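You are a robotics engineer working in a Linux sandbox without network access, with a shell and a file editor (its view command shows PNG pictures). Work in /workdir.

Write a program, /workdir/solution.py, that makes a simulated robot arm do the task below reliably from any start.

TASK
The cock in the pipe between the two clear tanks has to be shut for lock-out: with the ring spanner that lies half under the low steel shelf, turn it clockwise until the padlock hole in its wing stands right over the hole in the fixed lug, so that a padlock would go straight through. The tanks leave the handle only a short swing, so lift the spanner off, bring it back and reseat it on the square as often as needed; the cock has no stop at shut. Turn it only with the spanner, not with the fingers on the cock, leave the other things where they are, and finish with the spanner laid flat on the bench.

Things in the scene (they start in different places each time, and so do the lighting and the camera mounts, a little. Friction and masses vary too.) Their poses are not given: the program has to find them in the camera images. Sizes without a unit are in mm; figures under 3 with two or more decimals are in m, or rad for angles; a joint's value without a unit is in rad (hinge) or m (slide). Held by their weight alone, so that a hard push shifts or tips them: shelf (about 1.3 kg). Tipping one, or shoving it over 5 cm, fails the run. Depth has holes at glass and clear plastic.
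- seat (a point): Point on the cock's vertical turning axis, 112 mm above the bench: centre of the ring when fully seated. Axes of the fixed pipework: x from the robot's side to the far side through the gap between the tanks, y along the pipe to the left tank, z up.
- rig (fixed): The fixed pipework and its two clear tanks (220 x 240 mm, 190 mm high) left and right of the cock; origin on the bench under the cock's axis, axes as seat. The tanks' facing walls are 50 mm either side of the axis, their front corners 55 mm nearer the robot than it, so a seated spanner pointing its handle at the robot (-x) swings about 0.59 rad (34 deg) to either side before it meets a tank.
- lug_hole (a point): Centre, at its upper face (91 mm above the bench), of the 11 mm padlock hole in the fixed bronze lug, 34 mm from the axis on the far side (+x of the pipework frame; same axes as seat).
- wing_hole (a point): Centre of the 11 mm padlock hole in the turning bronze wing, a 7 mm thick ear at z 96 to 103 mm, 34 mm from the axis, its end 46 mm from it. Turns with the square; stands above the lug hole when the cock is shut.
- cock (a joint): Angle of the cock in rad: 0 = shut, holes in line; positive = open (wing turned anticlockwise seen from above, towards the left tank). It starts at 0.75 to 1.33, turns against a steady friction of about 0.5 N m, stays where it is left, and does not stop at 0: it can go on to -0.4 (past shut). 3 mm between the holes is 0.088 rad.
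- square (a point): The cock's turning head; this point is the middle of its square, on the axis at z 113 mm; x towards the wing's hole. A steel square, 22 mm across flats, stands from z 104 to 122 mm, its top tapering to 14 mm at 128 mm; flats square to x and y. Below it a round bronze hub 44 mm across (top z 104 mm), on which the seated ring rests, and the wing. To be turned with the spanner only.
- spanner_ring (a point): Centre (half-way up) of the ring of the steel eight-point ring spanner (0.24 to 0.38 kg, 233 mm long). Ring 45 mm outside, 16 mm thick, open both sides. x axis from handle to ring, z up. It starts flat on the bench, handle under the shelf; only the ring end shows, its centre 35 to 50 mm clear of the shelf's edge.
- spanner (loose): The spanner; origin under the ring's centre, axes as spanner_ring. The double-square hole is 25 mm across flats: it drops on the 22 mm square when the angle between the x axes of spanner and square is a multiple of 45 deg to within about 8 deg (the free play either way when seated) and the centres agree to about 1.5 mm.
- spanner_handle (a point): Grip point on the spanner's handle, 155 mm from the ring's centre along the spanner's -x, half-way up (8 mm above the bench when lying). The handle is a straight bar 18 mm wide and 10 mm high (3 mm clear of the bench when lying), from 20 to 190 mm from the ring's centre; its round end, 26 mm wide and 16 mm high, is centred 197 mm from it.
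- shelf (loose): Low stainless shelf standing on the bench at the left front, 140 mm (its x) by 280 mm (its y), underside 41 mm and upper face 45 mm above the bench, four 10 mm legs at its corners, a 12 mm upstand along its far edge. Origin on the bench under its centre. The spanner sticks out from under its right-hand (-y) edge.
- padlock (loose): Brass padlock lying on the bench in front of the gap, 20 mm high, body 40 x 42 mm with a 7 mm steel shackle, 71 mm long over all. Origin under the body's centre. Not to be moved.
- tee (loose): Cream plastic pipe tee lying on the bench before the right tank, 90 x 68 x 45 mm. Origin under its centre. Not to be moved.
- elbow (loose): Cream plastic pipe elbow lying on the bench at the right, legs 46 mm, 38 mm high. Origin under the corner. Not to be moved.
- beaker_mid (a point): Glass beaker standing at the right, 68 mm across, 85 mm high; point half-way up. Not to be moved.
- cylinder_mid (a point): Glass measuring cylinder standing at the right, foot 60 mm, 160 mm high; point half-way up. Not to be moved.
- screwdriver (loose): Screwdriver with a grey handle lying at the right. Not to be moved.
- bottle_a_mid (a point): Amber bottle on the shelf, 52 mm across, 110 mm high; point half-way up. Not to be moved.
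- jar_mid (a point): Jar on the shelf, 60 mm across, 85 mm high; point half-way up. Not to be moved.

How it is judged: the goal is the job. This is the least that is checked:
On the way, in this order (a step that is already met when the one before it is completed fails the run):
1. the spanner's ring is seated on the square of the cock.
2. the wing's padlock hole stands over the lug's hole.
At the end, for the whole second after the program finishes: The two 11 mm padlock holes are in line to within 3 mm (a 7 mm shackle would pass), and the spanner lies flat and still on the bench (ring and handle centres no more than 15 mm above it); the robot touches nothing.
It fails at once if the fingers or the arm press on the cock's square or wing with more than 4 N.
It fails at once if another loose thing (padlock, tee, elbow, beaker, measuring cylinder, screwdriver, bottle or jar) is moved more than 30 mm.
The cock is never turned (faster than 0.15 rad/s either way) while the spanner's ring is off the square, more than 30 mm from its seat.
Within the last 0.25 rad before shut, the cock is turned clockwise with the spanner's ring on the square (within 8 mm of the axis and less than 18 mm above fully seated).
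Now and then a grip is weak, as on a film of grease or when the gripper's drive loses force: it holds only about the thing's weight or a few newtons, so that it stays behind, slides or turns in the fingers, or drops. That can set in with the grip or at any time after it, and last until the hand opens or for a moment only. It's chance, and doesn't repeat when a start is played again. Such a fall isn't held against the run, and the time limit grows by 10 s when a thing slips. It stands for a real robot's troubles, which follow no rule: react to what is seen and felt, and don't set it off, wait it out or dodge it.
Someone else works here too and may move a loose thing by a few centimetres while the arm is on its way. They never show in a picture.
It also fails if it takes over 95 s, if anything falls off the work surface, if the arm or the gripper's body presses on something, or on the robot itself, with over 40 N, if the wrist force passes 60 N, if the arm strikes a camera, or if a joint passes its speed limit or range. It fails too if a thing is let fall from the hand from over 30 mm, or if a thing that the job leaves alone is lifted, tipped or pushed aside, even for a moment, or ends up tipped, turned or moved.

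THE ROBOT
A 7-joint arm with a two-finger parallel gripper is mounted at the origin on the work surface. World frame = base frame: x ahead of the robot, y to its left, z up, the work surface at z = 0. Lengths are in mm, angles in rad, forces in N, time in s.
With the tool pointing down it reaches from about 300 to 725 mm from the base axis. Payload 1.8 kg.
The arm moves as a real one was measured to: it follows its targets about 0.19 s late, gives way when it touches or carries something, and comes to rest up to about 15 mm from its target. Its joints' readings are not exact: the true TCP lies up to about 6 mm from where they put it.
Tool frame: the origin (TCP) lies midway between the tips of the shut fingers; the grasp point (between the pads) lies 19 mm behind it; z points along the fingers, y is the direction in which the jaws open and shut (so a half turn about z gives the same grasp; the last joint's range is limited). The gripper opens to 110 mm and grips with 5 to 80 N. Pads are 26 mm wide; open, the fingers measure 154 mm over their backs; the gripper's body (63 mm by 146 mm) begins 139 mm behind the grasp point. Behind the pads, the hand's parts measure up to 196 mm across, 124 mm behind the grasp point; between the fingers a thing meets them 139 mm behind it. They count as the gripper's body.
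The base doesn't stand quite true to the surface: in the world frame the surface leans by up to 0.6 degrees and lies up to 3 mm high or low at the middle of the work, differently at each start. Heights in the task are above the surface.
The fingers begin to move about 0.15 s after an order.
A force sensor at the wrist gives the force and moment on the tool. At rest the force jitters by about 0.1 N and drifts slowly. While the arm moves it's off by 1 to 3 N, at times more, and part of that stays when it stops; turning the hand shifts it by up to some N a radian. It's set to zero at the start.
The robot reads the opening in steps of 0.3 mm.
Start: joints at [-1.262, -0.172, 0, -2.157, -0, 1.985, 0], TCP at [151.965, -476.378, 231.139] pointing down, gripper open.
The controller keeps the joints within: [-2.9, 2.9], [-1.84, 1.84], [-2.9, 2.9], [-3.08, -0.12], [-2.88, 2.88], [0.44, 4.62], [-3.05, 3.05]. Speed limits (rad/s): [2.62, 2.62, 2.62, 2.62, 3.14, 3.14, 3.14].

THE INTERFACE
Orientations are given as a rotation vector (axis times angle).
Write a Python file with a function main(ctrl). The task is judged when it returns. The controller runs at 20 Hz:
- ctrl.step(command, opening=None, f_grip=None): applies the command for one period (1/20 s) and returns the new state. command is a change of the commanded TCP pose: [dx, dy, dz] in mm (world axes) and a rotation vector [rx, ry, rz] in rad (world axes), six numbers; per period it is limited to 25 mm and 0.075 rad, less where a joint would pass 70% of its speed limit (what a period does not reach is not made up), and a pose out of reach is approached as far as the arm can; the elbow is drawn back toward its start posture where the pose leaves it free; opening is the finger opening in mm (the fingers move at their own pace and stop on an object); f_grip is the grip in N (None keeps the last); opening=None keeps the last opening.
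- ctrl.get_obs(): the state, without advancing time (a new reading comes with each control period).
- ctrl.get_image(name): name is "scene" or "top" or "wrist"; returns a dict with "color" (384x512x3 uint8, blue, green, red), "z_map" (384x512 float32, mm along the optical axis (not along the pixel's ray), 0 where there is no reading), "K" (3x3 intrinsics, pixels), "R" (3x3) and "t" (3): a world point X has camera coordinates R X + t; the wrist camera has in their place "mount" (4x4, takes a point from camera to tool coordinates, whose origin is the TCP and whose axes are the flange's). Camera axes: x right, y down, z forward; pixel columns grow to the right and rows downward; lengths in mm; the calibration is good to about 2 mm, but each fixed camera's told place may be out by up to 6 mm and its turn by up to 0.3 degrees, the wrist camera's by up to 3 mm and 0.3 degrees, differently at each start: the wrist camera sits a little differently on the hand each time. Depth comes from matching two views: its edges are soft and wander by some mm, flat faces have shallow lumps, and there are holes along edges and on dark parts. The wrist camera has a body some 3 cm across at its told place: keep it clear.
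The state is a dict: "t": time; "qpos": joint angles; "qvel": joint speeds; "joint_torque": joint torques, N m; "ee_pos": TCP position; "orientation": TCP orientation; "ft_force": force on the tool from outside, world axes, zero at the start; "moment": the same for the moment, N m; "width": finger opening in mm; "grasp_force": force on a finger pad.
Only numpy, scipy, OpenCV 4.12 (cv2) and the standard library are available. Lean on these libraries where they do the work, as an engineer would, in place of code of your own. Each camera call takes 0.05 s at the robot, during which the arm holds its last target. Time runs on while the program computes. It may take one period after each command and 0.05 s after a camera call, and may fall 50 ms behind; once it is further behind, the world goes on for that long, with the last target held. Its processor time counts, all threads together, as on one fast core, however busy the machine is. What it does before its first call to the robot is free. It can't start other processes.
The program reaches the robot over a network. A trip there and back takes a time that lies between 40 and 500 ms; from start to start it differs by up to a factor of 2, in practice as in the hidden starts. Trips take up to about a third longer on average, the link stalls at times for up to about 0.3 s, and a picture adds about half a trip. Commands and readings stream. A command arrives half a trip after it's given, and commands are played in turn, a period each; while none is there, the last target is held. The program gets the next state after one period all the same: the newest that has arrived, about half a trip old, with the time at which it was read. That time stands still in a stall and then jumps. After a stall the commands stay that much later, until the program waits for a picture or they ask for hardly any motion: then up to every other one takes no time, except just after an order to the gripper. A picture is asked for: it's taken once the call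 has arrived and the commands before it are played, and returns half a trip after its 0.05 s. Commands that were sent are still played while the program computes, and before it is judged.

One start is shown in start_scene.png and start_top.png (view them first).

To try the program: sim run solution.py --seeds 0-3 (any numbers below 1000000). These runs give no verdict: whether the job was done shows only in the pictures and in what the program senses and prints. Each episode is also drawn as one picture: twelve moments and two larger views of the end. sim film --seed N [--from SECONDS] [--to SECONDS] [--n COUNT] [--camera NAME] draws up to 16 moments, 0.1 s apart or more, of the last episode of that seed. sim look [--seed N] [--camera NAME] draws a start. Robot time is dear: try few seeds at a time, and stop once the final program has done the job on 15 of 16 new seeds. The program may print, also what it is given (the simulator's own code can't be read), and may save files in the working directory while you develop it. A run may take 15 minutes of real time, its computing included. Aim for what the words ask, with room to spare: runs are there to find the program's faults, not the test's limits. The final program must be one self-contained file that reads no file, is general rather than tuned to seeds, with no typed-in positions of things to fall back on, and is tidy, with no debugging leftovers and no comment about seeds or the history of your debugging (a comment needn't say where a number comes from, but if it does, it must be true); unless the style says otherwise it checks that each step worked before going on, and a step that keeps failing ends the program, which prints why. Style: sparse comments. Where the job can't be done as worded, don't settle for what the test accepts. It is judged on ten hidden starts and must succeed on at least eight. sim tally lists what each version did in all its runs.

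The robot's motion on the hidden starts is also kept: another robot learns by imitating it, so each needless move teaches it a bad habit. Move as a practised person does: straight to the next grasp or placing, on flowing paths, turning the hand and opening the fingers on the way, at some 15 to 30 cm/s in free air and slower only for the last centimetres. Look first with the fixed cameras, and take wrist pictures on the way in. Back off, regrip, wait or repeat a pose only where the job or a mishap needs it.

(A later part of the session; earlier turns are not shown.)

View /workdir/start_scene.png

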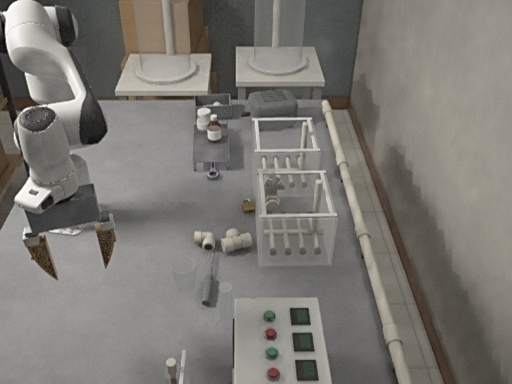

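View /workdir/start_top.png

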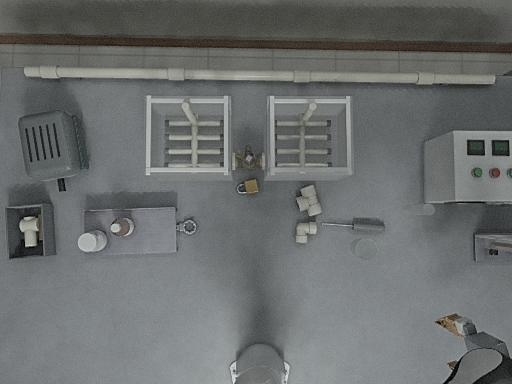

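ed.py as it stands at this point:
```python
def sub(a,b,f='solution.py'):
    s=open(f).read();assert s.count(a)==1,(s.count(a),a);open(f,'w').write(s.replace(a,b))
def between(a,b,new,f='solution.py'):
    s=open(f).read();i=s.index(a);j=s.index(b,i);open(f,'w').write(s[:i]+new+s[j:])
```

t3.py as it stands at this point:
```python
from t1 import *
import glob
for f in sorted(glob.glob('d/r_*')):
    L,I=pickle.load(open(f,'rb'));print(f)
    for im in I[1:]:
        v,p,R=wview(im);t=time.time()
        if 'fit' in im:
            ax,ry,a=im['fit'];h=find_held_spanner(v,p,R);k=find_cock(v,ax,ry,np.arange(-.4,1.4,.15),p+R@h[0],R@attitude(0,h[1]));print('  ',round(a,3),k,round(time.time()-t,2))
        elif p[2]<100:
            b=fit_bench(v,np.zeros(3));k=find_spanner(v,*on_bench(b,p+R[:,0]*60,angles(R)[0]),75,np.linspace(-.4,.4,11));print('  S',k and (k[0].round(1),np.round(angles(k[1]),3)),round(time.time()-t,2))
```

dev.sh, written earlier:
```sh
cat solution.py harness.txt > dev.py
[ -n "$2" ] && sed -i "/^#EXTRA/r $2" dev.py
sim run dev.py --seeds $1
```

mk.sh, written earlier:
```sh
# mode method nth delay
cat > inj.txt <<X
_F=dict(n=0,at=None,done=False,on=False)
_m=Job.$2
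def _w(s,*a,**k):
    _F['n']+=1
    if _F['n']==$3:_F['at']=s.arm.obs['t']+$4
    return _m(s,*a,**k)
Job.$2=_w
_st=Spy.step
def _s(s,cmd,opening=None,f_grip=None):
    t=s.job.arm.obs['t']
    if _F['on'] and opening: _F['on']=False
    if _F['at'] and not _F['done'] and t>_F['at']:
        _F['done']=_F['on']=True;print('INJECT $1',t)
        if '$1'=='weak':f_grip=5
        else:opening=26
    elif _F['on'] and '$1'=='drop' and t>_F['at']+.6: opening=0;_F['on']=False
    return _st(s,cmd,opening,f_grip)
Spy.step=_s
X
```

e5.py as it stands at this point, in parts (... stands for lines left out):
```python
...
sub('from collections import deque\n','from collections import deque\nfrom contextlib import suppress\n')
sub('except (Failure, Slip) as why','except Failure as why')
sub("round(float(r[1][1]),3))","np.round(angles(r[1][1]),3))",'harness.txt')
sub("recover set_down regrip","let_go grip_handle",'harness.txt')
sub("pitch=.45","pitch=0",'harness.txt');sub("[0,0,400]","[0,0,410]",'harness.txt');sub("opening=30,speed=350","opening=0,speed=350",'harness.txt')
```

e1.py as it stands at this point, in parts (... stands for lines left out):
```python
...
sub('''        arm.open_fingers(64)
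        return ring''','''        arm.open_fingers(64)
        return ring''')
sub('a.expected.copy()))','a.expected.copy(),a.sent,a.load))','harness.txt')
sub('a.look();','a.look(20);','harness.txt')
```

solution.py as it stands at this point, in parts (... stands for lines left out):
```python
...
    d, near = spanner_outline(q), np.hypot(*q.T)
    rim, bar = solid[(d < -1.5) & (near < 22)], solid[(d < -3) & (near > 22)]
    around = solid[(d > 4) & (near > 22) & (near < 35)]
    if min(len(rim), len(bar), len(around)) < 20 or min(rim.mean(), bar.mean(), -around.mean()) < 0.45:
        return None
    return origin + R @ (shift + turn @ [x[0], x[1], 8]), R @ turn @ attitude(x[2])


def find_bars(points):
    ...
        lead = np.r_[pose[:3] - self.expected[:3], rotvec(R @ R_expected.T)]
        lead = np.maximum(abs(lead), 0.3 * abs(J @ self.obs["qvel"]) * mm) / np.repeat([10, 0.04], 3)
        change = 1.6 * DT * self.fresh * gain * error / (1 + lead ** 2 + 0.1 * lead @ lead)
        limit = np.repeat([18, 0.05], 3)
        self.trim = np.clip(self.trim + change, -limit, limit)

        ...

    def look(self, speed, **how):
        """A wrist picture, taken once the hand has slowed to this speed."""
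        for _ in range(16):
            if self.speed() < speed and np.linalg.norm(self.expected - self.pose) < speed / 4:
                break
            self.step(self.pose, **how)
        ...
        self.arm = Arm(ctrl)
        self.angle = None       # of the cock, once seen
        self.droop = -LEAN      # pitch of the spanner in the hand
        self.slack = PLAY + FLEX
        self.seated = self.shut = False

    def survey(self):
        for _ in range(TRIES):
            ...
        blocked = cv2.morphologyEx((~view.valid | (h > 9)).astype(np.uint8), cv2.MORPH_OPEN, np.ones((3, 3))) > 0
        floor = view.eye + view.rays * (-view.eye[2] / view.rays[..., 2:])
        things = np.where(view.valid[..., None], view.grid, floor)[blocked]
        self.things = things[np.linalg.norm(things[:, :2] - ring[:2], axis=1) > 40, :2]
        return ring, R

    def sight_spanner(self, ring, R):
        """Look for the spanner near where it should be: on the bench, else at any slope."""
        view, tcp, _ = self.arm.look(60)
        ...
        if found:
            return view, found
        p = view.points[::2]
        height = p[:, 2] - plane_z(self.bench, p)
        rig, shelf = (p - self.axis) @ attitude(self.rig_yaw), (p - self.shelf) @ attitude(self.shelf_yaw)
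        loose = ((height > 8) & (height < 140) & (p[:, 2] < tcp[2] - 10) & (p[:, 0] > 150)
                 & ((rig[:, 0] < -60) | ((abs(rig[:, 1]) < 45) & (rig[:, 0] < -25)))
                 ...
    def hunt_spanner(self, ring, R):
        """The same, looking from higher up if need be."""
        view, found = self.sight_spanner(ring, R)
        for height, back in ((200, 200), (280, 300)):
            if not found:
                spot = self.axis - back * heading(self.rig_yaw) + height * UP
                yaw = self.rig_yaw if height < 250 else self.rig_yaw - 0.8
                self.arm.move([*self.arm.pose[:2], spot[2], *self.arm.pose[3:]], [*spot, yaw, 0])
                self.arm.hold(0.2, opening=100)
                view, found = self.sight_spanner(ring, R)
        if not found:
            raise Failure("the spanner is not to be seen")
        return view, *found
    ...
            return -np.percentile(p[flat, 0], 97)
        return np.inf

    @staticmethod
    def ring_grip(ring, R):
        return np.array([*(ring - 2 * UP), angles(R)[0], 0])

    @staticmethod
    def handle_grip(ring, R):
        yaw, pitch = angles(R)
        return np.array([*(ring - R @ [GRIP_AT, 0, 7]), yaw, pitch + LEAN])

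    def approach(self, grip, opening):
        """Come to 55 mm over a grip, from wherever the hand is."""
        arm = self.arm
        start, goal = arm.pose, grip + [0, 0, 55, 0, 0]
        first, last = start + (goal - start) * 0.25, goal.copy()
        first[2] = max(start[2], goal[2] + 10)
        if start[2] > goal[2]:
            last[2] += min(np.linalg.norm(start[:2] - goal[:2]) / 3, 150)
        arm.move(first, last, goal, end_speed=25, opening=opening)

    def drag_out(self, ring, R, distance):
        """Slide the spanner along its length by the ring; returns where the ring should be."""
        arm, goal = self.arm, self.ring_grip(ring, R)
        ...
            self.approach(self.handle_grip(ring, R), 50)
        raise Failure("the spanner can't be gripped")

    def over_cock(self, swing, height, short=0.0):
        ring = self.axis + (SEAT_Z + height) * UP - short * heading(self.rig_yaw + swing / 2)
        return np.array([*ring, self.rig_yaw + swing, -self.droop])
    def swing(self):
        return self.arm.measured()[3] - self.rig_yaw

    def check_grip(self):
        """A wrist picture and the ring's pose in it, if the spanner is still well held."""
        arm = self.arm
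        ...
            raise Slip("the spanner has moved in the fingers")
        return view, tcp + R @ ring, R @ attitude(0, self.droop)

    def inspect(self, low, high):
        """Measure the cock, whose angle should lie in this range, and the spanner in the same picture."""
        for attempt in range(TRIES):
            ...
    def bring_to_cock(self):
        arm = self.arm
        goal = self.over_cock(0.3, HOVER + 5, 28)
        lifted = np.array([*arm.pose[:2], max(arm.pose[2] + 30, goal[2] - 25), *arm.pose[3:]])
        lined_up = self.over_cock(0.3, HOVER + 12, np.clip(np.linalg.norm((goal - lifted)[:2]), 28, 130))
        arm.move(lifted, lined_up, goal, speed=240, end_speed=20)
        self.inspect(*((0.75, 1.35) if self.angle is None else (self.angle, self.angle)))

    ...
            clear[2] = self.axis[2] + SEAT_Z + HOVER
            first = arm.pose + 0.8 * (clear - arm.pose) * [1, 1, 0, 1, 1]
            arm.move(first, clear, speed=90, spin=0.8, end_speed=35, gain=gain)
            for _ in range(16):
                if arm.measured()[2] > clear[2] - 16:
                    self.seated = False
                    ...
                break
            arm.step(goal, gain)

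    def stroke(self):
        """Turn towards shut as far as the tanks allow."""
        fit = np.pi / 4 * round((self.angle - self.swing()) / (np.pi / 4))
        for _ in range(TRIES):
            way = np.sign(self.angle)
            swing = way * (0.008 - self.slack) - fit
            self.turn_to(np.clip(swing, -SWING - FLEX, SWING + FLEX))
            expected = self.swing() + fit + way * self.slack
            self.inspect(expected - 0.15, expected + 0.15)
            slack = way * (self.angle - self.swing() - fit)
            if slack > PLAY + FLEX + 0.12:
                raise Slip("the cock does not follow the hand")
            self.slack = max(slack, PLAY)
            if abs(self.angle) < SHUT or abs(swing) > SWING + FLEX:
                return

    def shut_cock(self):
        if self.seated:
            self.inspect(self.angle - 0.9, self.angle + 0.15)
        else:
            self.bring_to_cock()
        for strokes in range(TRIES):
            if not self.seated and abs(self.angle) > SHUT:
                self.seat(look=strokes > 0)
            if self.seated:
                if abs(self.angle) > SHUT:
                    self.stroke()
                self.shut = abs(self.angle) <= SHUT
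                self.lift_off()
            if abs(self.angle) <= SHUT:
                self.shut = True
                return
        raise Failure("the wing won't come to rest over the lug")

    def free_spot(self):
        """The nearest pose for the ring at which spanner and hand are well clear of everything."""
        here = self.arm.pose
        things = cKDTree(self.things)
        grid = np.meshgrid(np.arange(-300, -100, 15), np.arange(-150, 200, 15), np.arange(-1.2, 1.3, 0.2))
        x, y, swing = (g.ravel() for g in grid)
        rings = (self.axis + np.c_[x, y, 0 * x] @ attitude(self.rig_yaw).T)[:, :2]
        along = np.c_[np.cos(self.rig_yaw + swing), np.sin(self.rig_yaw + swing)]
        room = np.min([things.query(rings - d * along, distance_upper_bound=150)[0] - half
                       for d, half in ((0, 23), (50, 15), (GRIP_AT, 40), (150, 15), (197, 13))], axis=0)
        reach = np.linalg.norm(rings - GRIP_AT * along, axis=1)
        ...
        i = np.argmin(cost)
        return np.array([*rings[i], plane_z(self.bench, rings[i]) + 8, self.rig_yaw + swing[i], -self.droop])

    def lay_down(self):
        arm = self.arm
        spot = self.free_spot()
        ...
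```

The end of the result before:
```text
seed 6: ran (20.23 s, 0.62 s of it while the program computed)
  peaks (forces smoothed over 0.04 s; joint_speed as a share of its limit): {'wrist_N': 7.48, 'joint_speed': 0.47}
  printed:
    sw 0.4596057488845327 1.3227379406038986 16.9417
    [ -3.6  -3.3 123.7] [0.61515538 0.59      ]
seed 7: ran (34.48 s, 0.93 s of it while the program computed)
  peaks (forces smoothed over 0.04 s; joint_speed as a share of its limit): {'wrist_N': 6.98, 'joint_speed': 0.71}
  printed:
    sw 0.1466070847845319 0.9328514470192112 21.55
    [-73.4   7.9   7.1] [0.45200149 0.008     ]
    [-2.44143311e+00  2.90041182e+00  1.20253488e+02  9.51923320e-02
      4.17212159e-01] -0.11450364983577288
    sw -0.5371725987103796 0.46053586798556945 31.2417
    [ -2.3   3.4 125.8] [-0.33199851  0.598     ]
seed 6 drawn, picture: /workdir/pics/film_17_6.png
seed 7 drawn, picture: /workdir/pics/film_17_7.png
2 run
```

```bash
cd /workdir; sim film --seed 7 --from 3 --to 29 --n 16 --camera wrist
```

View /workdir/pics/part_1_7.png

```text
picture: /workdir/pics/part_1_7.png
```

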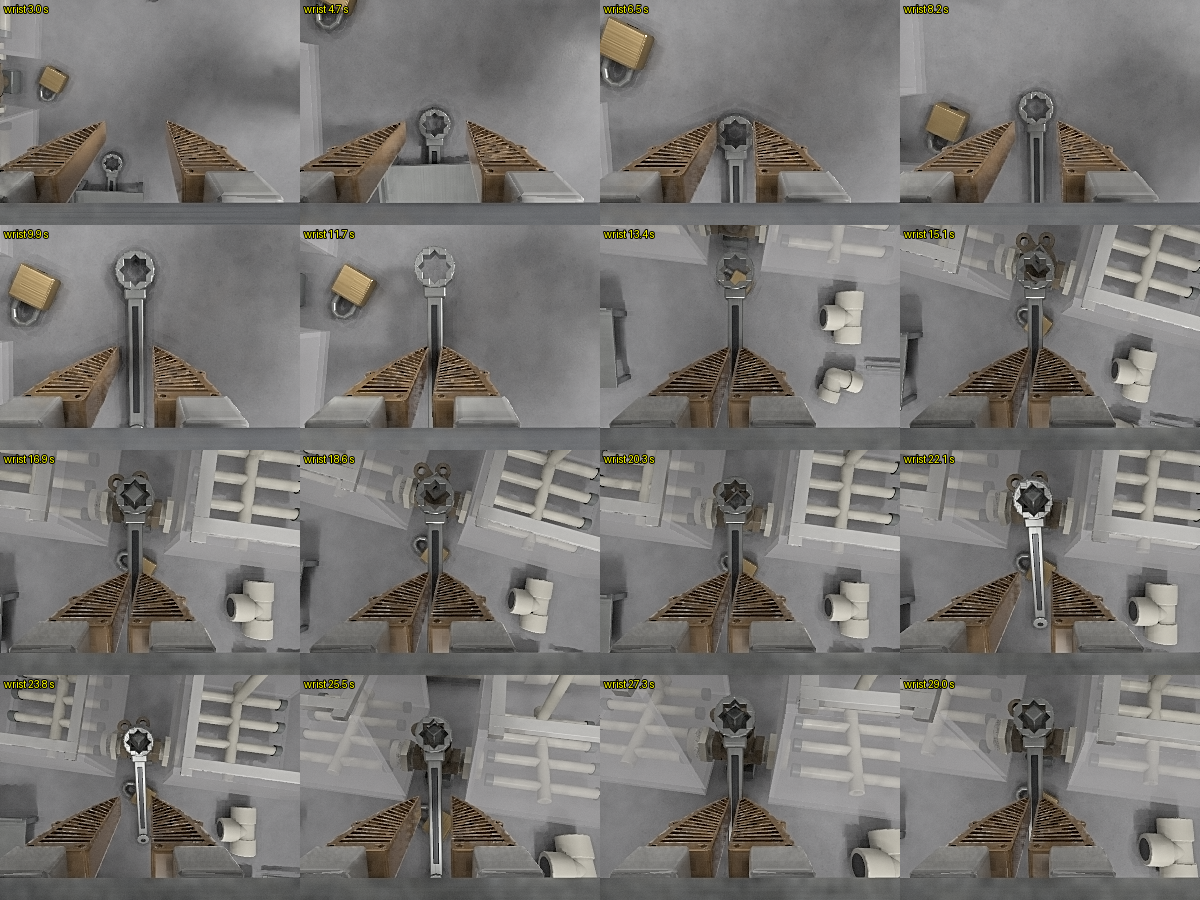

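```bash
cd /workdir; cat > e6.py <<'E'
from ed import *
sub('''    if min(len(rim), len(bar), len(around)) < 20 or min(rim.mean(), bar.mean(), -around.mean()) < 0.45:
        return None''','''    if min(len(rim), len(bar), len(around)) < 20 or min(rim.mean(), bar.mean(), -around.mean()) < 0.45:
        return None
    if np.mean(solid[(d > 3.5) & (near > 22)] > 0) > 0.06 or np.mean(rim < 0) > 0.15:
        return None''')
sub('np.repeat([18, 0.05], 3)','np.repeat([18, 0.12], 3)')
sub('''        self.slack = PLAY + FLEX
        self.seated = self.shut = False
''','''        self.slack = SLACK
        self.seated = self.shut = False
''')
between('PLAY = ','SHUT =','''SLACK = 0.2         # the cock trails the hand by the ring's play and the pads' give
SWING = 0.46        # handle swing used, of the 0.59 that the tanks leave
''')
sub("self.things = things[np.linalg.norm(things[:, :2] - ring[:2], axis=1) > 40, :2]","self.things = cKDTree(things[np.linalg.norm(things[:, :2] - ring[:2], axis=1) > 40, :2])")
sub("        things = cKDTree(self.things)\n","")
sub("things.query(rings - d * along, distance_upper_bound=150)[0] - half","self.room(rings - d * along) - half")
sub('''    def sight_spanner(self''','''    def room(self, xy):
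        return np.minimum(self.things.query(xy, distance_upper_bound=150)[0], 150)

    def in_rig(self, points):
        return (points - self.axis) @ attitude(self.rig_yaw)

    def height(self, points):
        return points[..., 2] - plane_z(self.bench, points)

    def sight_spanner(self''')
sub('''        height = p[:, 2] - plane_z(self.bench, p)
        rig, shelf = (p - self.axis) @ attitude(self.rig_yaw), (p - self.shelf) @ attitude(self.shelf_yaw)''','''        height, rig, shelf = self.height(p), self.in_rig(p), (p - self.shelf) @ attitude(self.shelf_yaw)''')
between('        for height, back in','        if not found:\n            raise Failure("the spanner is not to','''        for back, turn in ((125, 0), (260, -0.8)):
            if not found:
                spot = self.axis - back * heading(self.rig_yaw) + 260 * UP
                self.arm.move([*self.arm.pose[:2], spot[2] + 40, *self.arm.pose[3:]],
                              [*spot, self.rig_yaw + turn, 0], opening=100)
                view, found = self.sight_spanner(ring, R)
''')
between('    @staticmethod\n    def handle_grip','    def approach','''    @staticmethod
    def handle_grip(ring, R, at=GRIP_AT):
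        yaw, pitch = angles(R)
        return np.array([*(ring - R @ [at, 0, 7]), yaw, min(pitch + LEAN, 0.62)])

    def fingers_fit(self, view, grip):
        """Whether the open fingers have room beside the handle and keep off the tanks."""
        R = attitude(*grip[3:])
        p = (view.points - grip[:3]) @ R
        beside = ((abs(p[:, 0]) < 17) & (abs(abs(p[:, 1]) - 22) < 6) & (abs(p[:, 2] - 15) < 14)
                  & (self.height(view.points) > 7))
        backs = np.array([[13, side * (22 + 0.3 * z), z] for side in (-1, 1) for z in (0, 30, 60, 90)])
        x, y, z = self.in_rig(grip[:3] + backs @ R.T).T
        return beside.sum() < 60 and not np.any((x > -61) & (abs(y) > 45) & (z < 200))

''')
sub("arm.move(first, last, goal, end_speed=25, opening=opening)","arm.move(first, last, goal, spin=1.1 if goal[4] < 0.3 else 0.6, end_speed=25, opening=opening)")
between('    def drag_out','    def over_cock','''    def drag_out(self, ring, R, clear):
        """Slide the spanner out by its ring, steering clear of things; returns where it should be."""
        arm, grip = self.arm, self.ring_grip(ring, R)
        mouth = ring - clear * heading(grip[3])

        def cost(yaw):
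            path = [(mouth + d * heading(yaw))[:2] for d in (150, 190, 235)]
            return 100 * abs(yaw - grip[3]) + 2 * max(80 - self.room(path).min(), 0)

        yaw = min(grip[3] + np.linspace(-0.3, 0.3, 13), key=cost)
        arm.move(grip + [0, 0, 22, 0, 0], grip, speed=110, opening=72)
        arm.settle(4, 0.6)
        if 36 < arm.shut_fingers(40) < 52:
            arm.relax([0, 1, 2])
            arm.min_width = 30
            try:
                arm.move([*(mouth + 235 * heading(yaw))[:2], arm.pose[2] + 2, yaw, 0], speed=200, gain=0)
                arm.hold(0.2, gain=0)
                ring, R = np.array([*arm.measured()[:2], ring[2]]), attitude(yaw)
            except Slip:
                print("the ring slipped out of the fingers")
                ring = np.array([*arm.measured()[:2], ring[2]])
        arm.open_fingers(64)
        return ring, R

    def grip_handle(self, ring, R, at):
        arm, grip = self.arm, self.handle_grip(ring, R, at)
        if self.height(grip) < 6:
            arm.move(grip + [0, 0, 28, 0, 0], grip + [0, 0, 10, 0, 0], speed=110, end_speed=25, opening=40)
            arm.lower(20, 25, 2)
        else:
            arm.move(grip + [0, 0, 25, 0, 0], grip + [0, 0, 14, 0, 0], speed=80, end_speed=20, opening=36)
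            arm.lower(17, 20, 2, gain=1)
        arm.relax([2])
        if not 7 < arm.shut_fingers(80) < 24:
            arm.open_fingers(40)
            return False
        arm.relax([0, 1])
        arm.min_width, arm.load = 5, 3.0
        self.droop, self.slack = angles(R)[1] - grip[4], SLACK
        arm.steer(attitude(0, self.droop) @ [at, 0, 8])
        return True

    def pick_up(self, ring, R):
        """Pull the spanner clear of the shelf if need be, and grip its handle."""
        for _ in range(2 * TRIES):
            view, ring, R = self.hunt_spanner(ring, R)
            clear = self.clearance_from_shelf(view, ring, R)
            at = next((at for at in (GRIP_AT, 120, 140, 160)
                       if self.fingers_fit(view, self.handle_grip(ring, R, at))), 160)
            grip = self.ring_grip(ring, R) if clear < 215 else self.handle_grip(ring, R, at)
            if np.linalg.norm((grip - self.arm.pose) * [1, 1, 0.6, 100, 100]) > 80:
                self.approach(grip, 72 if clear < 215 else 40)
                continue
            if clear < 215:
                ring, R = self.drag_out(ring, R, clear)
            elif self.grip_handle(ring, R, at):
                return
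            self.approach(self.handle_grip(ring, R), 50)
        raise Failure("the spanner can't be gripped")

    def lift(self):
        """Raise the spanner and level it, minding the cock if the ring is in the gap."""
        arm = self.arm
        x, y, z = self.in_rig(arm.pose[:3])
        if x < -70 or abs(y) > 50:
            goal = arm.pose + [0, 0, 40, 0, 0]
            goal[4] = -self.droop
            arm.move(goal, speed=200, spin=0.6, end_speed=80)
            return
        goal = self.over_cock(np.clip(self.swing(), -0.3, 0.3), HOVER + 8, 0 if z > 105 else 80)
        goal[4] = min(goal[4], 0.5)
        first = arm.pose + [*(20 * UP - (0 if z > 105 else 35) * heading(arm.pose[3])), 0, 0]
        arm.move(first, goal, speed=80, spin=0.6)

''')
between('    def check_grip','    def inspect','''    def sight_grip(self, speed):
        """A wrist picture and the ring's pose in it; the ring becomes the steered point."""
        arm = self.arm
        view, tcp, R = arm.look(speed, gain=0 if self.seated else 1)
        held = find_held_spanner(view, tcp, R)
        if not held:
            raise Slip("the spanner is not seen in the fingers")
        ring, self.droop = held
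        arm.steer([ring[0], arm.tip[1] if self.seated else ring[1], ring[2]])
        return view, tcp + R @ ring, R @ attitude(0, self.droop)

    def check_grip(self, speed=22):
        seen = self.sight_grip(speed)
        if not (-0.3 < self.droop < -0.03 and -10 < np.linalg.norm(self.arm.tip) - GRIP_AT < 11):
            raise Slip("the spanner does not lie right in the fingers")
        return seen

''')
sub('''        lifted = np.array([*arm.pose[:2], max(arm.pose[2] + 30, goal[2] - 25), *arm.pose[3:]])
        lined_up = self.over_cock(0.3, HOVER + 12, np.clip(np.linalg.norm((goal - lifted)[:2]), 28, 130))
''','''        lifted = np.array([*arm.pose[:2], max(arm.pose[2], goal[2] - 15), *arm.pose[3:]])
        lined_up = self.over_cock(0.3, HOVER + 12, np.clip(np.linalg.norm((goal - lifted)[:2]), 28, 130))
''')
between('    def stroke','    def free_spot','''    def stroke(self):
        """Turn towards shut as far as the tanks allow."""
        fit = np.pi / 4 * round((self.angle - self.swing()) / (np.pi / 4))
        slack, limit = self.slack, SWING + 0.045
        for _ in range(TRIES):
            way = np.sign(self.angle)
            swing = way * (0.008 - slack) - fit
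            self.turn_to(np.clip(swing, -limit, limit))
            expected = self.swing() + fit + way * slack
            self.inspect(expected - 0.15, expected + 0.15)
            slack = way * (self.angle - self.swing() - fit)
            if not 0.05 < slack < SLACK + 0.2:
                raise Slip("the cock does not follow the hand")
            self.slack = np.clip(slack, SLACK - 0.03, SLACK + 0.035)
            if abs(self.angle) < SHUT or abs(swing) > limit:
                return

    def shut_cock(self):
        self.bring_to_cock()
        for strokes in range(TRIES):
            if abs(self.angle) < SHUT:
                self.shut = True
                return
            self.seat(look=strokes > 0)
            self.stroke()
            self.shut = abs(self.angle) < SHUT
            self.lift_off()
        raise Failure("the wing won't come to rest over the lug")

''')
between('    def lay_down','def main','''    def way_out(self):
        """A pose straight back from the gap between the tanks."""
        pose = self.arm.pose.copy()
        pose[:3] -= np.clip(self.in_rig(pose[:3])[0] + 130, 0, 130) * heading(self.rig_yaw)
        return pose

    def lay_down(self):
        arm, spot = self.arm, self.free_spot()
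        above = np.array([*spot[:2], max(arm.pose[2], spot[2] + 50), *spot[3:]])
        arm.move(self.way_out(), above, spot + [0, 0, 45, 0, 0], spot + [0, 0, 22, 0, 0], speed=220, end_speed=30)
        arm.lower(40, 32, 2.5)
        arm.relax([2])
        if self.height(arm.hand()[0]) > 12:
            self.press_down()

    def press_down(self):
        """Bring the fingers to the bench, letting a tilted spanner turn flat between them."""
        arm = self.arm
        zero = min(arm.forces)
        for _ in range(100):
            height, push = self.height(arm.hand()[0]), arm.force() - zero
            if height < 6 or push > 12:
                break
            back = 2.5 * heading(arm.pose[3]) if push > 2.5 and height > 45 else np.zeros(3)
            arm.step(arm.pose - [*back[:2], 2.5 if height > 25 and push < 6 else 1.2, 0, 0], gain=0)
        arm.relax([0, 1, 2])

    def set_aside(self):
        """Put down a spanner that is badly held, after getting its ring off the square."""
        arm = self.arm
        if self.seated:
            self.lift_off()
        for _ in range(2):
            x, _, z = self.in_rig(arm.measured()[:3])
            if x < -45 or z > SEAT_Z + HOVER - 4:
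                break
            self.lift()
            with suppress(Slip):
                self.sight_grip(60)
        here = arm.pose[:2] - np.outer([0, 50, 100, 150, 200], heading(arm.pose[3])[:2])
        if self.room(here).min() < 45:
            spot = self.free_spot()
            spot[2], spot[4] = max(arm.pose[2], spot[2] + 60), np.clip(spot[4], LEAN, 0.4)
            arm.move(self.way_out(), spot, speed=150, spin=0.7)
        self.press_down()

    def let_go(self):
        """Open the fingers and rise; returns where the spanner was last held."""
        arm = self.arm
        pose = arm.measured()
        arm.open_fingers(44)
        arm.steer(np.zeros(3))
        arm.move([*arm.pose[:2], arm.pose[2] + 60, arm.pose[3], min(arm.pose[4], 0.2)], speed=180, spin=0.6)
        self.seated = False
        return pose[:3], attitude(pose[3])

    def run(self):
        ring, R = self.survey()
        self.approach(self.ring_grip(ring, R), 72)
        for _ in range(TRIES + 1):
            self.pick_up(ring, R)
            try:
                self.lift()
                if self.shut:
                    self.sight_grip(np.inf)
                else:
                    self.check_grip(np.inf)
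                    self.shut_cock()
                self.lay_down()
            except Slip as slip:
                print(f"{slip}: taking a new grip")
                if self.arm.min_width:
                    with suppress(Slip):
                        self.set_aside()
            ring, R = self.let_go()
            if self.shut:
                _, ring, R = self.hunt_spanner(ring, R)
                if np.all(self.height(np.array([ring, ring - 155 * R[:, 0]])) < 12.5):
                    return
        raise Failure("the spanner keeps slipping")


''')
sub('''        for _ in range(16):
            if self.speed() < speed and''','''        for _ in range(16):
            if self.speed() < speed and''')
sub("let_go grip_handle","let_go grip_handle lift set_aside press_down",'harness.txt')
sub("_L=[];_I=[]","_L=[];_I=[];np.set_printoptions(suppress=True)",'harness.txt')
E
python3 e6.py; sed -i 's/\[-0.4,1.4\]/&/' t3.py; OMP_NUM_THREADS=1 python3 t3.py | grep -E 'S |pk'; sh dev.sh 7; sh mk.sh weak stroke 1 0.5; sh dev.sh 4 inj.txt
```

```text
d/r_224_5630.pk
  S (array([442.1, 230.5,  11.1]), array([-1.618, -0.008])) 0.11
  S (array([431.4,  39.7,   7.5]), array([-1.625, -0.003])) 0.12
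  S (array([526.2,  50.5,  12.2]), array([-0.084,  0.01 ])) 0.11
d/r_349_5602.pk
  S (array([464.8, 255.1,  14.1]), array([-1.497, -0.004])) 0.09
  S (array([479.5,  59.1,  10.7]), array([-1.481e+00, -1.000e-03])) 0.12
d/r_422_5472.pk
  S (array([431.3, 239.4,   9. ]), array([-1.666, -0.011])) 0.06
  S (array([413.6,  49.3,   5.1]), array([-1.668, -0.006])) 0.07
  S None 0.05
  S None 0.06
  S None 0.05
  S None 0.04
d/r_448_5394.pk
  S (array([438.2, 241. ,   8.1]), array([-1.524, -0.005])) 0.07
  S (array([447.3,  53.7,   4.9]), array([-1.528e+00,  1.000e-03])) 0.07
  S (array([508.7,  -2.4,   9.7]), array([0.008, 0.017])) 0.08
d/r_449_5628.pk
  S (array([450.7, 264.2,  11.2]), array([-1.489,  0.   ])) 0.08
  S (array([467.7,  71.2,   9.9]), array([-1.507,  0.004])) 0.08
d/r_568_5556.pk
  S (array([430.6, 265.6,  12.7]), array([-1.563, -0.003])) 0.09
  S (array([435.7,  72.8,  10.1]), array([-1.578,  0.003])) 0.11
seed 7: ran (44.65 s, 1.12 s of it while the program computed)
  peaks (forces smoothed over 0.04 s; joint_speed as a share of its limit): {'wrist_N': 9.48, 'joint_speed': 0.5}
  printed:
      4.1 sight_spanner err [-1.6 -1.4 -8. ] [-0.003 -0.012] Fz -0.6 w 72.1 (array([462.5, 215.7,  13.2]), array([-1.54 , -0.011]))
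      4.1 clearance_from_shelf err [-1.6 -1.4 -8. ] [-0.003 -0.012] Fz -0.6 w 72.1 47.90986438136148 z-bench 51.4 gf 0
      5.2 settle err [-1.  -1.1  9.2] [-0.001 -0.003] Fz -0.3 w 72.1 
      5.7 shut_fingers err [-0.9 -0.7 -2.8] [-0.     0.002] Fz 1.9 w 42.0 42.048 z-bench 3.2 gf 40
      7.6 drag_out err [ 0.9  1.  -3.2] [-0.003  0.005] Fz -0.5 w 56.4 
      8.8 sight_spanner err [-1.2  5.5  1.8] [ 0.002 -0.008] Fz 0.5 w 49.9 (array([471.5,  31.3,  10.4]), array([-1.546, -0.009]))
      8.8 clearance_from_shelf err [-1.2  5.5  1.8] [ 0.002 -0.008] Fz 0.5 w 49.9 inf z-bench 59.8 gf 0
     10.6 lower err [0.4 0.4 7.7] [-0.001 -0.   ] Fz 3.7 w 40.0 True z-bench -0.1 gf 3
     11.3 shut_fingers err [2.6 0.6 0.4] [0.001 0.002] Fz 1.4 w 16.9 16.936 z-bench 0.3 gf 7
     11.3 grip_handle err [0.1 0.  0.6] [0.001 0.002] Fz 1.4 w 16.9 
     11.8 lift err [  0.5  -0.1 -39.1] [ 0.001 -0.006] Fz 0.4 w 16.9 
     12.2 check_grip err [ 5.2 -2.2 -4.3] [-0.003  0.01 ] Fz 0.4 w 0.6 tip [ 94.3  -1.3 -25.8] droop -0.152 ring-axis [-186.4  -25.6   13. ]
    the spanner has left the fingers: taking a new grip
     13.3 let_go err [  0.9  -1.7 -21.3] [-0.002  0.008] Fz -0.6 w 44.1 
     13.6 sight_spanner err [ 1.8 -0.4  1.7] [-0.001  0.003] Fz 0.5 w 44.1 (array([475.1,  31.2,  10. ]), array([-1.55 , -0.008]))
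     13.6 clearance_from_shelf err [ 1.8 -0.4  1.7] [-0.001  0.003] Fz 0.5 w 44.1 inf z-bench 102.5 gf 0
     15.6 lower err [-1.7  1.   5.4] [-0.    -0.004] Fz 1.8 w 40.0 True z-bench 0.2 gf 1
     16.1 shut_fingers err [ 1.3  1.3 -0.2] [-0.    -0.003] Fz 2.1 w 10.2 10.22 z-bench -0.0 gf 80
     16.1 grip_handle err [ 0.  -0.  -0.5] [-0.    -0.003] Fz 2.1 w 10.2 
     16.6 lift err [  0.5   0.2 -38.5] [ 0.001 -0.009] Fz -2.1 w 9.9 
     16.8 check_grip err [  0.5  -1.4 -19.2] [-0.001  0.004] Fz -2.1 w 9.9 tip [99.2 -0.  -7.4] droop -0.174 ring-axis [-186.6  -26.7   16.9]
     19.8 check_grip err [-0.1  2.8 -3.8] [ 0.004 -0.007] Fz -3.7 w 9.9 tip [98.8 -0.  -7. ] droop -0.171 ring-axis [-28.4  -0.6 144.9]
     19.8 inspect err [-0.1  2.8 -3.8] [ 0.004 -0.007] Fz -3.7 w 9.9 axis [670.6  59.9   6.1] ang 0.930 sw 0.304 slack -0.160
     22.0 settle err [ 1.1 -0.1 -1.4] [ 0. -0.] Fz -3.7 w 9.9 
     22.9 lower err [-2.5  0.1  3.6] [-0.003 -0.004] Fz -3.4 w 9.9 False z-bench 110.1 gf 80
     22.9 seat err [0.  0.  3.6] [-0.003 -0.004] Fz -3.4 w 9.9 
     24.7 turn_to err [-0.8 -4.4  0.8] [ 0.01  -0.007] Fz -3.1 w 9.9 
     24.9 check_grip err [-0.8 -4.3  0.8] [ 0.006 -0.006] Fz -3.1 w 9.9 tip [98.6 -0.  -7.5] droop -0.171 ring-axis [  0.5   2.2 113.3]
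     24.9 inspect err [-0.8 -4.3  0.8] [ 0.006 -0.006] Fz -3.1 w 9.9 axis [670.6  59.9   6.1] ang 0.556 sw -0.499 slack 0.269
     25.9 lift_off err [  2.9  -0.6 -14.3] [-0.057 -0.002] Fz -4.3 w 9.9 
     26.4 check_grip err [-0.3  0.7  4.9] [-0.009  0.003] Fz -2.6 w 9.9 tip [98.8  1.4 -6.9] droop -0.169 ring-axis [  0.3   1.7 146.9]
     26.8 settle err [-0.7  1.1  2.2] [-0.004 -0.002] Fz -3.5 w 9.9 
     27.7 lower err [-0.9  0.9  1.6] [ 0.001 -0.001] Fz -3.7 w 9.9 False z-bench 106.5 gf 80
     27.7 seat err [0.  0.  1.6] [ 0.001 -0.001] Fz -3.7 w 9.9 
     29.1 turn_to err [-1.  -2.6 -0.9] [ 0.011 -0.005] Fz -2.7 w 9.9 
     29.2 check_grip err [-1.  -2.6 -0.9] [ 0.009 -0.005] Fz -2.7 w 9.9 tip [98.9  1.4 -6. ] droop -0.157 ring-axis [  0.5   2.2 112. ]
     29.2 inspect err [-1.  -2.6 -0.9] [ 0.009 -0.005] Fz -2.7 w 9.9 axis [670.6  59.9   6.1] ang 0.523 sw -0.496 slack 0.234
     30.2 lift_off err [  2.2   0.2 -15.1] [-0.041 -0.002] Fz -4.1 w 9.9 
     31.9 check_grip err [-0.1 -1.  -0.3] [-0.006  0.004] Fz -3.4 w 9.9 tip [99.1  1.4 -6.8] droop -0.168 ring-axis [ -0.2  -1.3 140.9]
     32.0 settle err [ 0.6 -0.2 -1. ] [-0.005 -0.01 ] Fz -3.5 w 9.9 
     32.9 lower err [-0.8  0.5  0.6] [ 0.    -0.003] Fz -3.9 w 9.9 False z-bench 106.2 gf 80
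     32.9 seat err [0.  0.  0.6] [ 0.    -0.003] Fz -3.9 w 9.9 
     34.8 turn_to err [-0.5 -4.2  0.1] [ 0.012 -0.   ] Fz -3.0 w 9.9 
     35.0 check_grip err [-0.5 -4.2 -0.1] [ 0.007 -0.002] Fz -3.0 w 9.9 tip [98.9  1.4 -6.7] droop -0.162 ring-axis [ -0.1   1.8 112.1]
     35.0 inspect err [-0.5 -4.2 -0.1] [ 0.007 -0.002] Fz -3.0 w 9.9 axis [670.6  59.9   6.1] ang 0.039 sw -0.219 slack 0.258
     35.5 turn_to err [-0.5 -4.  -0.3] [ 0.009 -0.003] Fz -2.7 w 9.9 
     35.7 check_grip err [-0.5 -3.9 -0.4] [ 0.002 -0.003] Fz -2.7 w 9.9 tip [98.7  1.4 -6.4] droop -0.161 ring-axis [ -0.3   2.  112. ]
     35.7 inspect err [-0.5 -3.9 -0.4] [ 0.002 -0.003] Fz -2.7 w 9.9 axis [670.6  59.9   6.1] ang 0.009 sw -0.248 slack 0.257
     36.7 lift_off err [  1.5  -0.4 -14.1] [-0.041 -0.003] Fz -4.6 w 9.9 
     39.2 lower err [ 0.2 -1.4 11.1] [-0.002  0.002] Fz 4.6 w 9.9 True z-bench 0.4 gf 82
     39.2 lay_down err [ 0.2 -1.4  0. ] [-0.002  0.002] Fz 4.6 w 9.9 
     40.3 let_go err [  4.3  -1.3 -21.3] [-0.002 -0.003] Fz 0.6 w 44.1 
     40.7 sight_spanner err [ 3.5 -0.3  3.4] [0.    0.008] Fz 0.3 w 44.1 (array([541.4, 138.3,  11.6]), array([-0.051,  0.008]))
    shut: the holes are 0.3 mm apart and the spanner lies on the bench
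    END 40.6833
    saved 393_5560
seed 7 drawn, picture: /workdir/pics/film_18_7.png
1 run
seed 4: ran (58.08 s, 1.65 s of it while the program computed)
  peaks (forces smoothed over 0.04 s; joint_speed as a share of its limit): {'wrist_N': 10.49, 'joint_speed': 0.67}
  printed:
      4.5 sight_spanner err [-1.3 -0.1 -7.4] [ 0.    -0.013] Fz -1.4 w 72.1 (array([450.3, 263.7,  11.1]), array([-1.503, -0.001]))
      4.5 clearance_from_shelf err [-1.3 -0.1 -7.4] [ 0.    -0.013] Fz -1.4 w 72.1 38.94512806664368 z-bench 48.7 gf 0
      5.5 settle err [-0.9 -1.1  9.8] [-0.003 -0.006] Fz -0.7 w 72.1 
      6.1 shut_fingers err [ 0.7 -0.3 -1.7] [0.003 0.004] Fz 1.9 w 40.9 40.88 z-bench 4.3 gf 40
      8.0 drag_out err [ 0.6  0.5 -1.7] [-0.001  0.005] Fz -1.5 w 49.9 
      9.2 sight_spanner err [-1.5  5.2  1.6] [ 0.003 -0.009] Fz 0.5 w 49.9 (array([465.3,  70.9,  11.6]), array([-1.505,  0.002]))
      9.2 clearance_from_shelf err [-1.5  5.2  1.6] [ 0.003 -0.009] Fz 0.5 w 49.9 inf z-bench 57.2 gf 0
     10.8 lower err [0.6 0.3 8.2] [-0.001  0.   ] Fz 4.4 w 40.0 True z-bench 0.5 gf 2
     11.3 shut_fingers err [1.8 0.5 0.2] [0.    0.002] Fz 2.7 w 10.2 10.22 z-bench 0.6 gf 80
     11.3 grip_handle err [0.1 0.  0.4] [0.    0.002] Fz 2.7 w 10.2 
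     11.8 lift err [  0.   -1.8 -30.9] [-0.002  0.008] Fz -3.7 w 9.9 
     11.9 check_grip err [  0.3  -2.8 -17.9] [-0.003  0.011] Fz -3.7 w 9.9 tip [98.  -0.7 -8.1] droop -0.166 ring-axis [-217.1   78.5   23.9]
     14.8 check_grip err [ 2.  -0.1 -0.9] [0.002 0.002] Fz -2.1 w 13.1 tip [ 95.9  -0.5 -15.1] droop -0.230 ring-axis [-26.9  -1.8 140.2]
     14.8 inspect err [ 2.  -0.1 -0.9] [0.002 0.002] Fz -2.1 w 13.1 axis [691.8  -9.    4.1] ang 1.124 sw 0.302 slack 0.037
     16.0 settle err [-1.5 -0.  -1.6] [ 0.001 -0.007] Fz -3.2 w 9.9 
     16.9 lower err [0.4 0.5 2.2] [0.001 0.002] Fz -1.5 w 9.9 False z-bench 108.0 gf 80
     16.9 seat err [0.  0.  2.2] [0.001 0.002] Fz -1.5 w 9.9 
    INJECT weak 17.4083
     18.9 turn_to err [-4.9 -9.9 -0. ] [ 0.01  -0.008] Fz -0.7 w 18.1 
     19.0 check_grip err [-4.9 -9.7 -0.1] [ 0.004 -0.008] Fz -0.7 w 18.1 tip [ 94.   -0.5 -15.6] droop -0.226 ring-axis [  0.4   1.4 112. ]
     19.0 inspect err [-4.9 -9.7 -0.1] [ 0.004 -0.008] Fz -0.7 w 18.1 axis [691.8  -9.    4.1] ang 0.599 sw -0.501 slack 0.315
     20.1 lift_off err [  1.8  -3.8 -14.7] [-0.048 -0.004] Fz -2.8 w 17.2 
     20.6 check_grip raised Slip('the spanner does not lie right in the fingers')
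     20.6 seat raised Slip('the spanner does not lie right in the fingers')
    the spanner does not lie right in the fingers: taking a new grip
     21.7 lift err [ 3.6  2.  -4.6] [ 0.002 -0.036] Fz -3.3 w 16.4 
     22.7 lift err [-1.3  1.8 -4.5] [ 0.003 -0.015] Fz -2.5 w 16.4 
     28.7 press_down err [0. 0. 0.] [-0.002  0.031] Fz 8.5 w 15.2 
     28.7 set_aside err [0. 0. 0.] [-0.002  0.031] Fz 8.5 w 15.2 
     29.9 let_go err [ -5.3 -10.1 -22. ] [-0.002  0.046] Fz 1.2 w 44.1 
     30.1 sight_spanner err [ -2.3  -5.  -11.3] [0.001 0.023] Fz 1.2 w 44.1 (array([525.1,  73.1,  11.9]), array([-0.289,  0.001]))
     30.1 clearance_from_shelf err [ -2.3  -5.  -11.3] [0.001 0.023] Fz 1.2 w 44.1 inf z-bench 64.3 gf 0
     31.5 lower err [-3.8  1.3 -3.3] [ 0.001 -0.007] Fz 6.2 w 40.0 True z-bench 0.2 gf 4
     32.0 shut_fingers err [-0.2  2.1  0.1] [0.001 0.005] Fz 10.1 w 10.2 10.22 z-bench 0.3 gf 81
     32.0 grip_handle err [0.  0.2 0.7] [0.001 0.005] Fz 10.1 w 10.2 
     32.5 lift err [ -0.4  -0.  -35.8] [0.001 0.   ] Fz -2.7 w 9.9 
     32.6 check_grip raised Slip('the spanner does not lie right in the fingers')
    the spanner does not lie right in the fingers: taking a new grip
     33.5 press_down err [0. 0. 0.] [ 0.001 -0.011] Fz -2.6 w 9.9 
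     33.5 set_aside err [0. 0. 0.] [ 0.001 -0.011] Fz -2.6 w 9.9 
     34.5 let_go err [ -3.   -2.9 -26.6] [-0.002 -0.008] Fz -0.9 w 44.1 
     34.8 sight_spanner err [-0.3 -1.5 -4.6] [-0.001  0.007] Fz 0.9 w 44.1 (array([526. ,  76.4,  11.4]), array([-0.292,  0.001]))
     34.8 clearance_from_shelf err [-0.3 -1.5 -4.6] [-0.001  0.007] Fz 0.9 w 44.1 inf z-bench 59.4 gf 0
     36.3 lower err [-1.3  3.3  1.2] [ 0.003 -0.01 ] Fz 4.0 w 40.0 True z-bench 1.0 gf 3
     36.8 shut_fingers err [1.6 2.9 0.3] [ 0.002 -0.001] Fz 5.8 w 10.2 10.22 z-bench 1.3 gf 80
     36.8 grip_handle err [0.1 0.2 0.2] [ 0.002 -0.001] Fz 5.8 w 10.2 
     37.2 lift err [ -0.1  -1.7 -35. ] [ 0.    -0.003] Fz -4.0 w 9.9 
     37.5 check_grip err [ 4.4 -4.7 -7.6] [-0.003  0.003] Fz -4.0 w 9.9 tip [98.7 -1.2 -8.1] droop -0.164 ring-axis [-162.5   83.6   28.5]
     39.7 check_grip err [-0.  -0.4 -7. ] [-0.001 -0.009] Fz -3.0 w 9.9 tip [98.5 -1.1 -7.8] droop -0.162 ring-axis [-27.6  -1.7 141. ]
     39.7 inspect err [-0.  -0.4 -7. ] [-0.001 -0.009] Fz -3.0 w 9.9 axis [692.   -8.9   3.9] ang 0.575 sw 0.299 slack 0.276
     41.6 settle err [-0.2  1.3 -1. ] [ 0.003 -0.003] Fz -3.0 w 9.9 
     42.5 lower err [-1.6  0.2  2.2] [ 0.001 -0.003] Fz -3.1 w 9.9 False z-bench 107.6 gf 80
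     42.5 seat err [0.  0.  2.2] [ 0.001 -0.003] Fz -3.1 w 9.9 
     43.9 turn_to err [-2.  -5.2  1.2] [ 0.012 -0.001] Fz -2.1 w 9.9 
     44.0 check_grip err [-2.  -5.1  1.2] [ 0.01  -0.001] Fz -2.1 w 9.9 tip [98.4 -1.1 -7.8] droop -0.160 ring-axis [  0.1   0.9 114.1]
     44.0 inspect err [-2.  -5.1  1.2] [ 0.01  -0.001] Fz -2.1 w 9.9 axis [692.   -8.9   3.9] ang 0.528 sw -0.495 slack 0.237
     44.9 lift_off err [  1.1  -2.3 -15.2] [-0.044 -0.001] Fz -3.9 w 9.9 
     46.5 check_grip err [-0.9 -2.1 -0.9] [-0.012  0.002] Fz -2.7 w 9.9 tip [98.5  0.1 -7.8] droop -0.160 ring-axis [ -1.3  -1.9 141.4]
     46.7 settle err [-0.7  0.7 -0.4] [-0.009 -0.002] Fz -2.9 w 9.9 
     47.5 lower err [-1.1  0.2  0.3] [ 0.    -0.004] Fz -3.3 w 9.9 False z-bench 104.5 gf 80
     47.5 seat err [0.  0.  0.3] [ 0.    -0.004] Fz -3.3 w 9.9 
     49.5 turn_to err [-0.7 -4.6  1.6] [0.011 0.005] Fz -2.7 w 9.9 
     49.6 check_grip err [-0.7 -4.6  1.5] [0.009 0.004] Fz -2.7 w 9.9 tip [98.2  0.1 -8.5] droop -0.169 ring-axis [ -0.3   0.8 112.8]
     49.6 inspect err [-0.7 -4.6  1.5] [0.009 0.004] Fz -2.7 w 9.9 axis [692.   -8.9   3.9] ang 0.026 sw -0.218 slack 0.244
     50.7 lift_off err [  0.7  -0.6 -15.1] [-0.039  0.   ] Fz -3.5 w 9.9 
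     53.1 lower err [-0.2  0.1 10. ] [-0.001  0.002] Fz 6.1 w 9.9 True z-bench 1.3 gf 82
     53.1 lay_down err [-0.2  0.1  0. ] [-0.001  0.002] Fz 6.1 w 9.9 
     54.1 let_go err [  4.2  -3.1 -18.1] [-0.001 -0.004] Fz 0.6 w 44.1 
     54.4 sight_spanner err [ 4.8 -1.7  2.4] [0.    0.008] Fz 0.5 w 44.1 (array([549.3,  62.1,  11.1]), array([-0.09, -0.  ]))
    shut: the holes are 0.9 mm apart and the spanner lies on the bench
    END 54.425
    saved 449_5628
seed 4 drawn, picture: /workdir/pics/film_19_4.png
1 run
```

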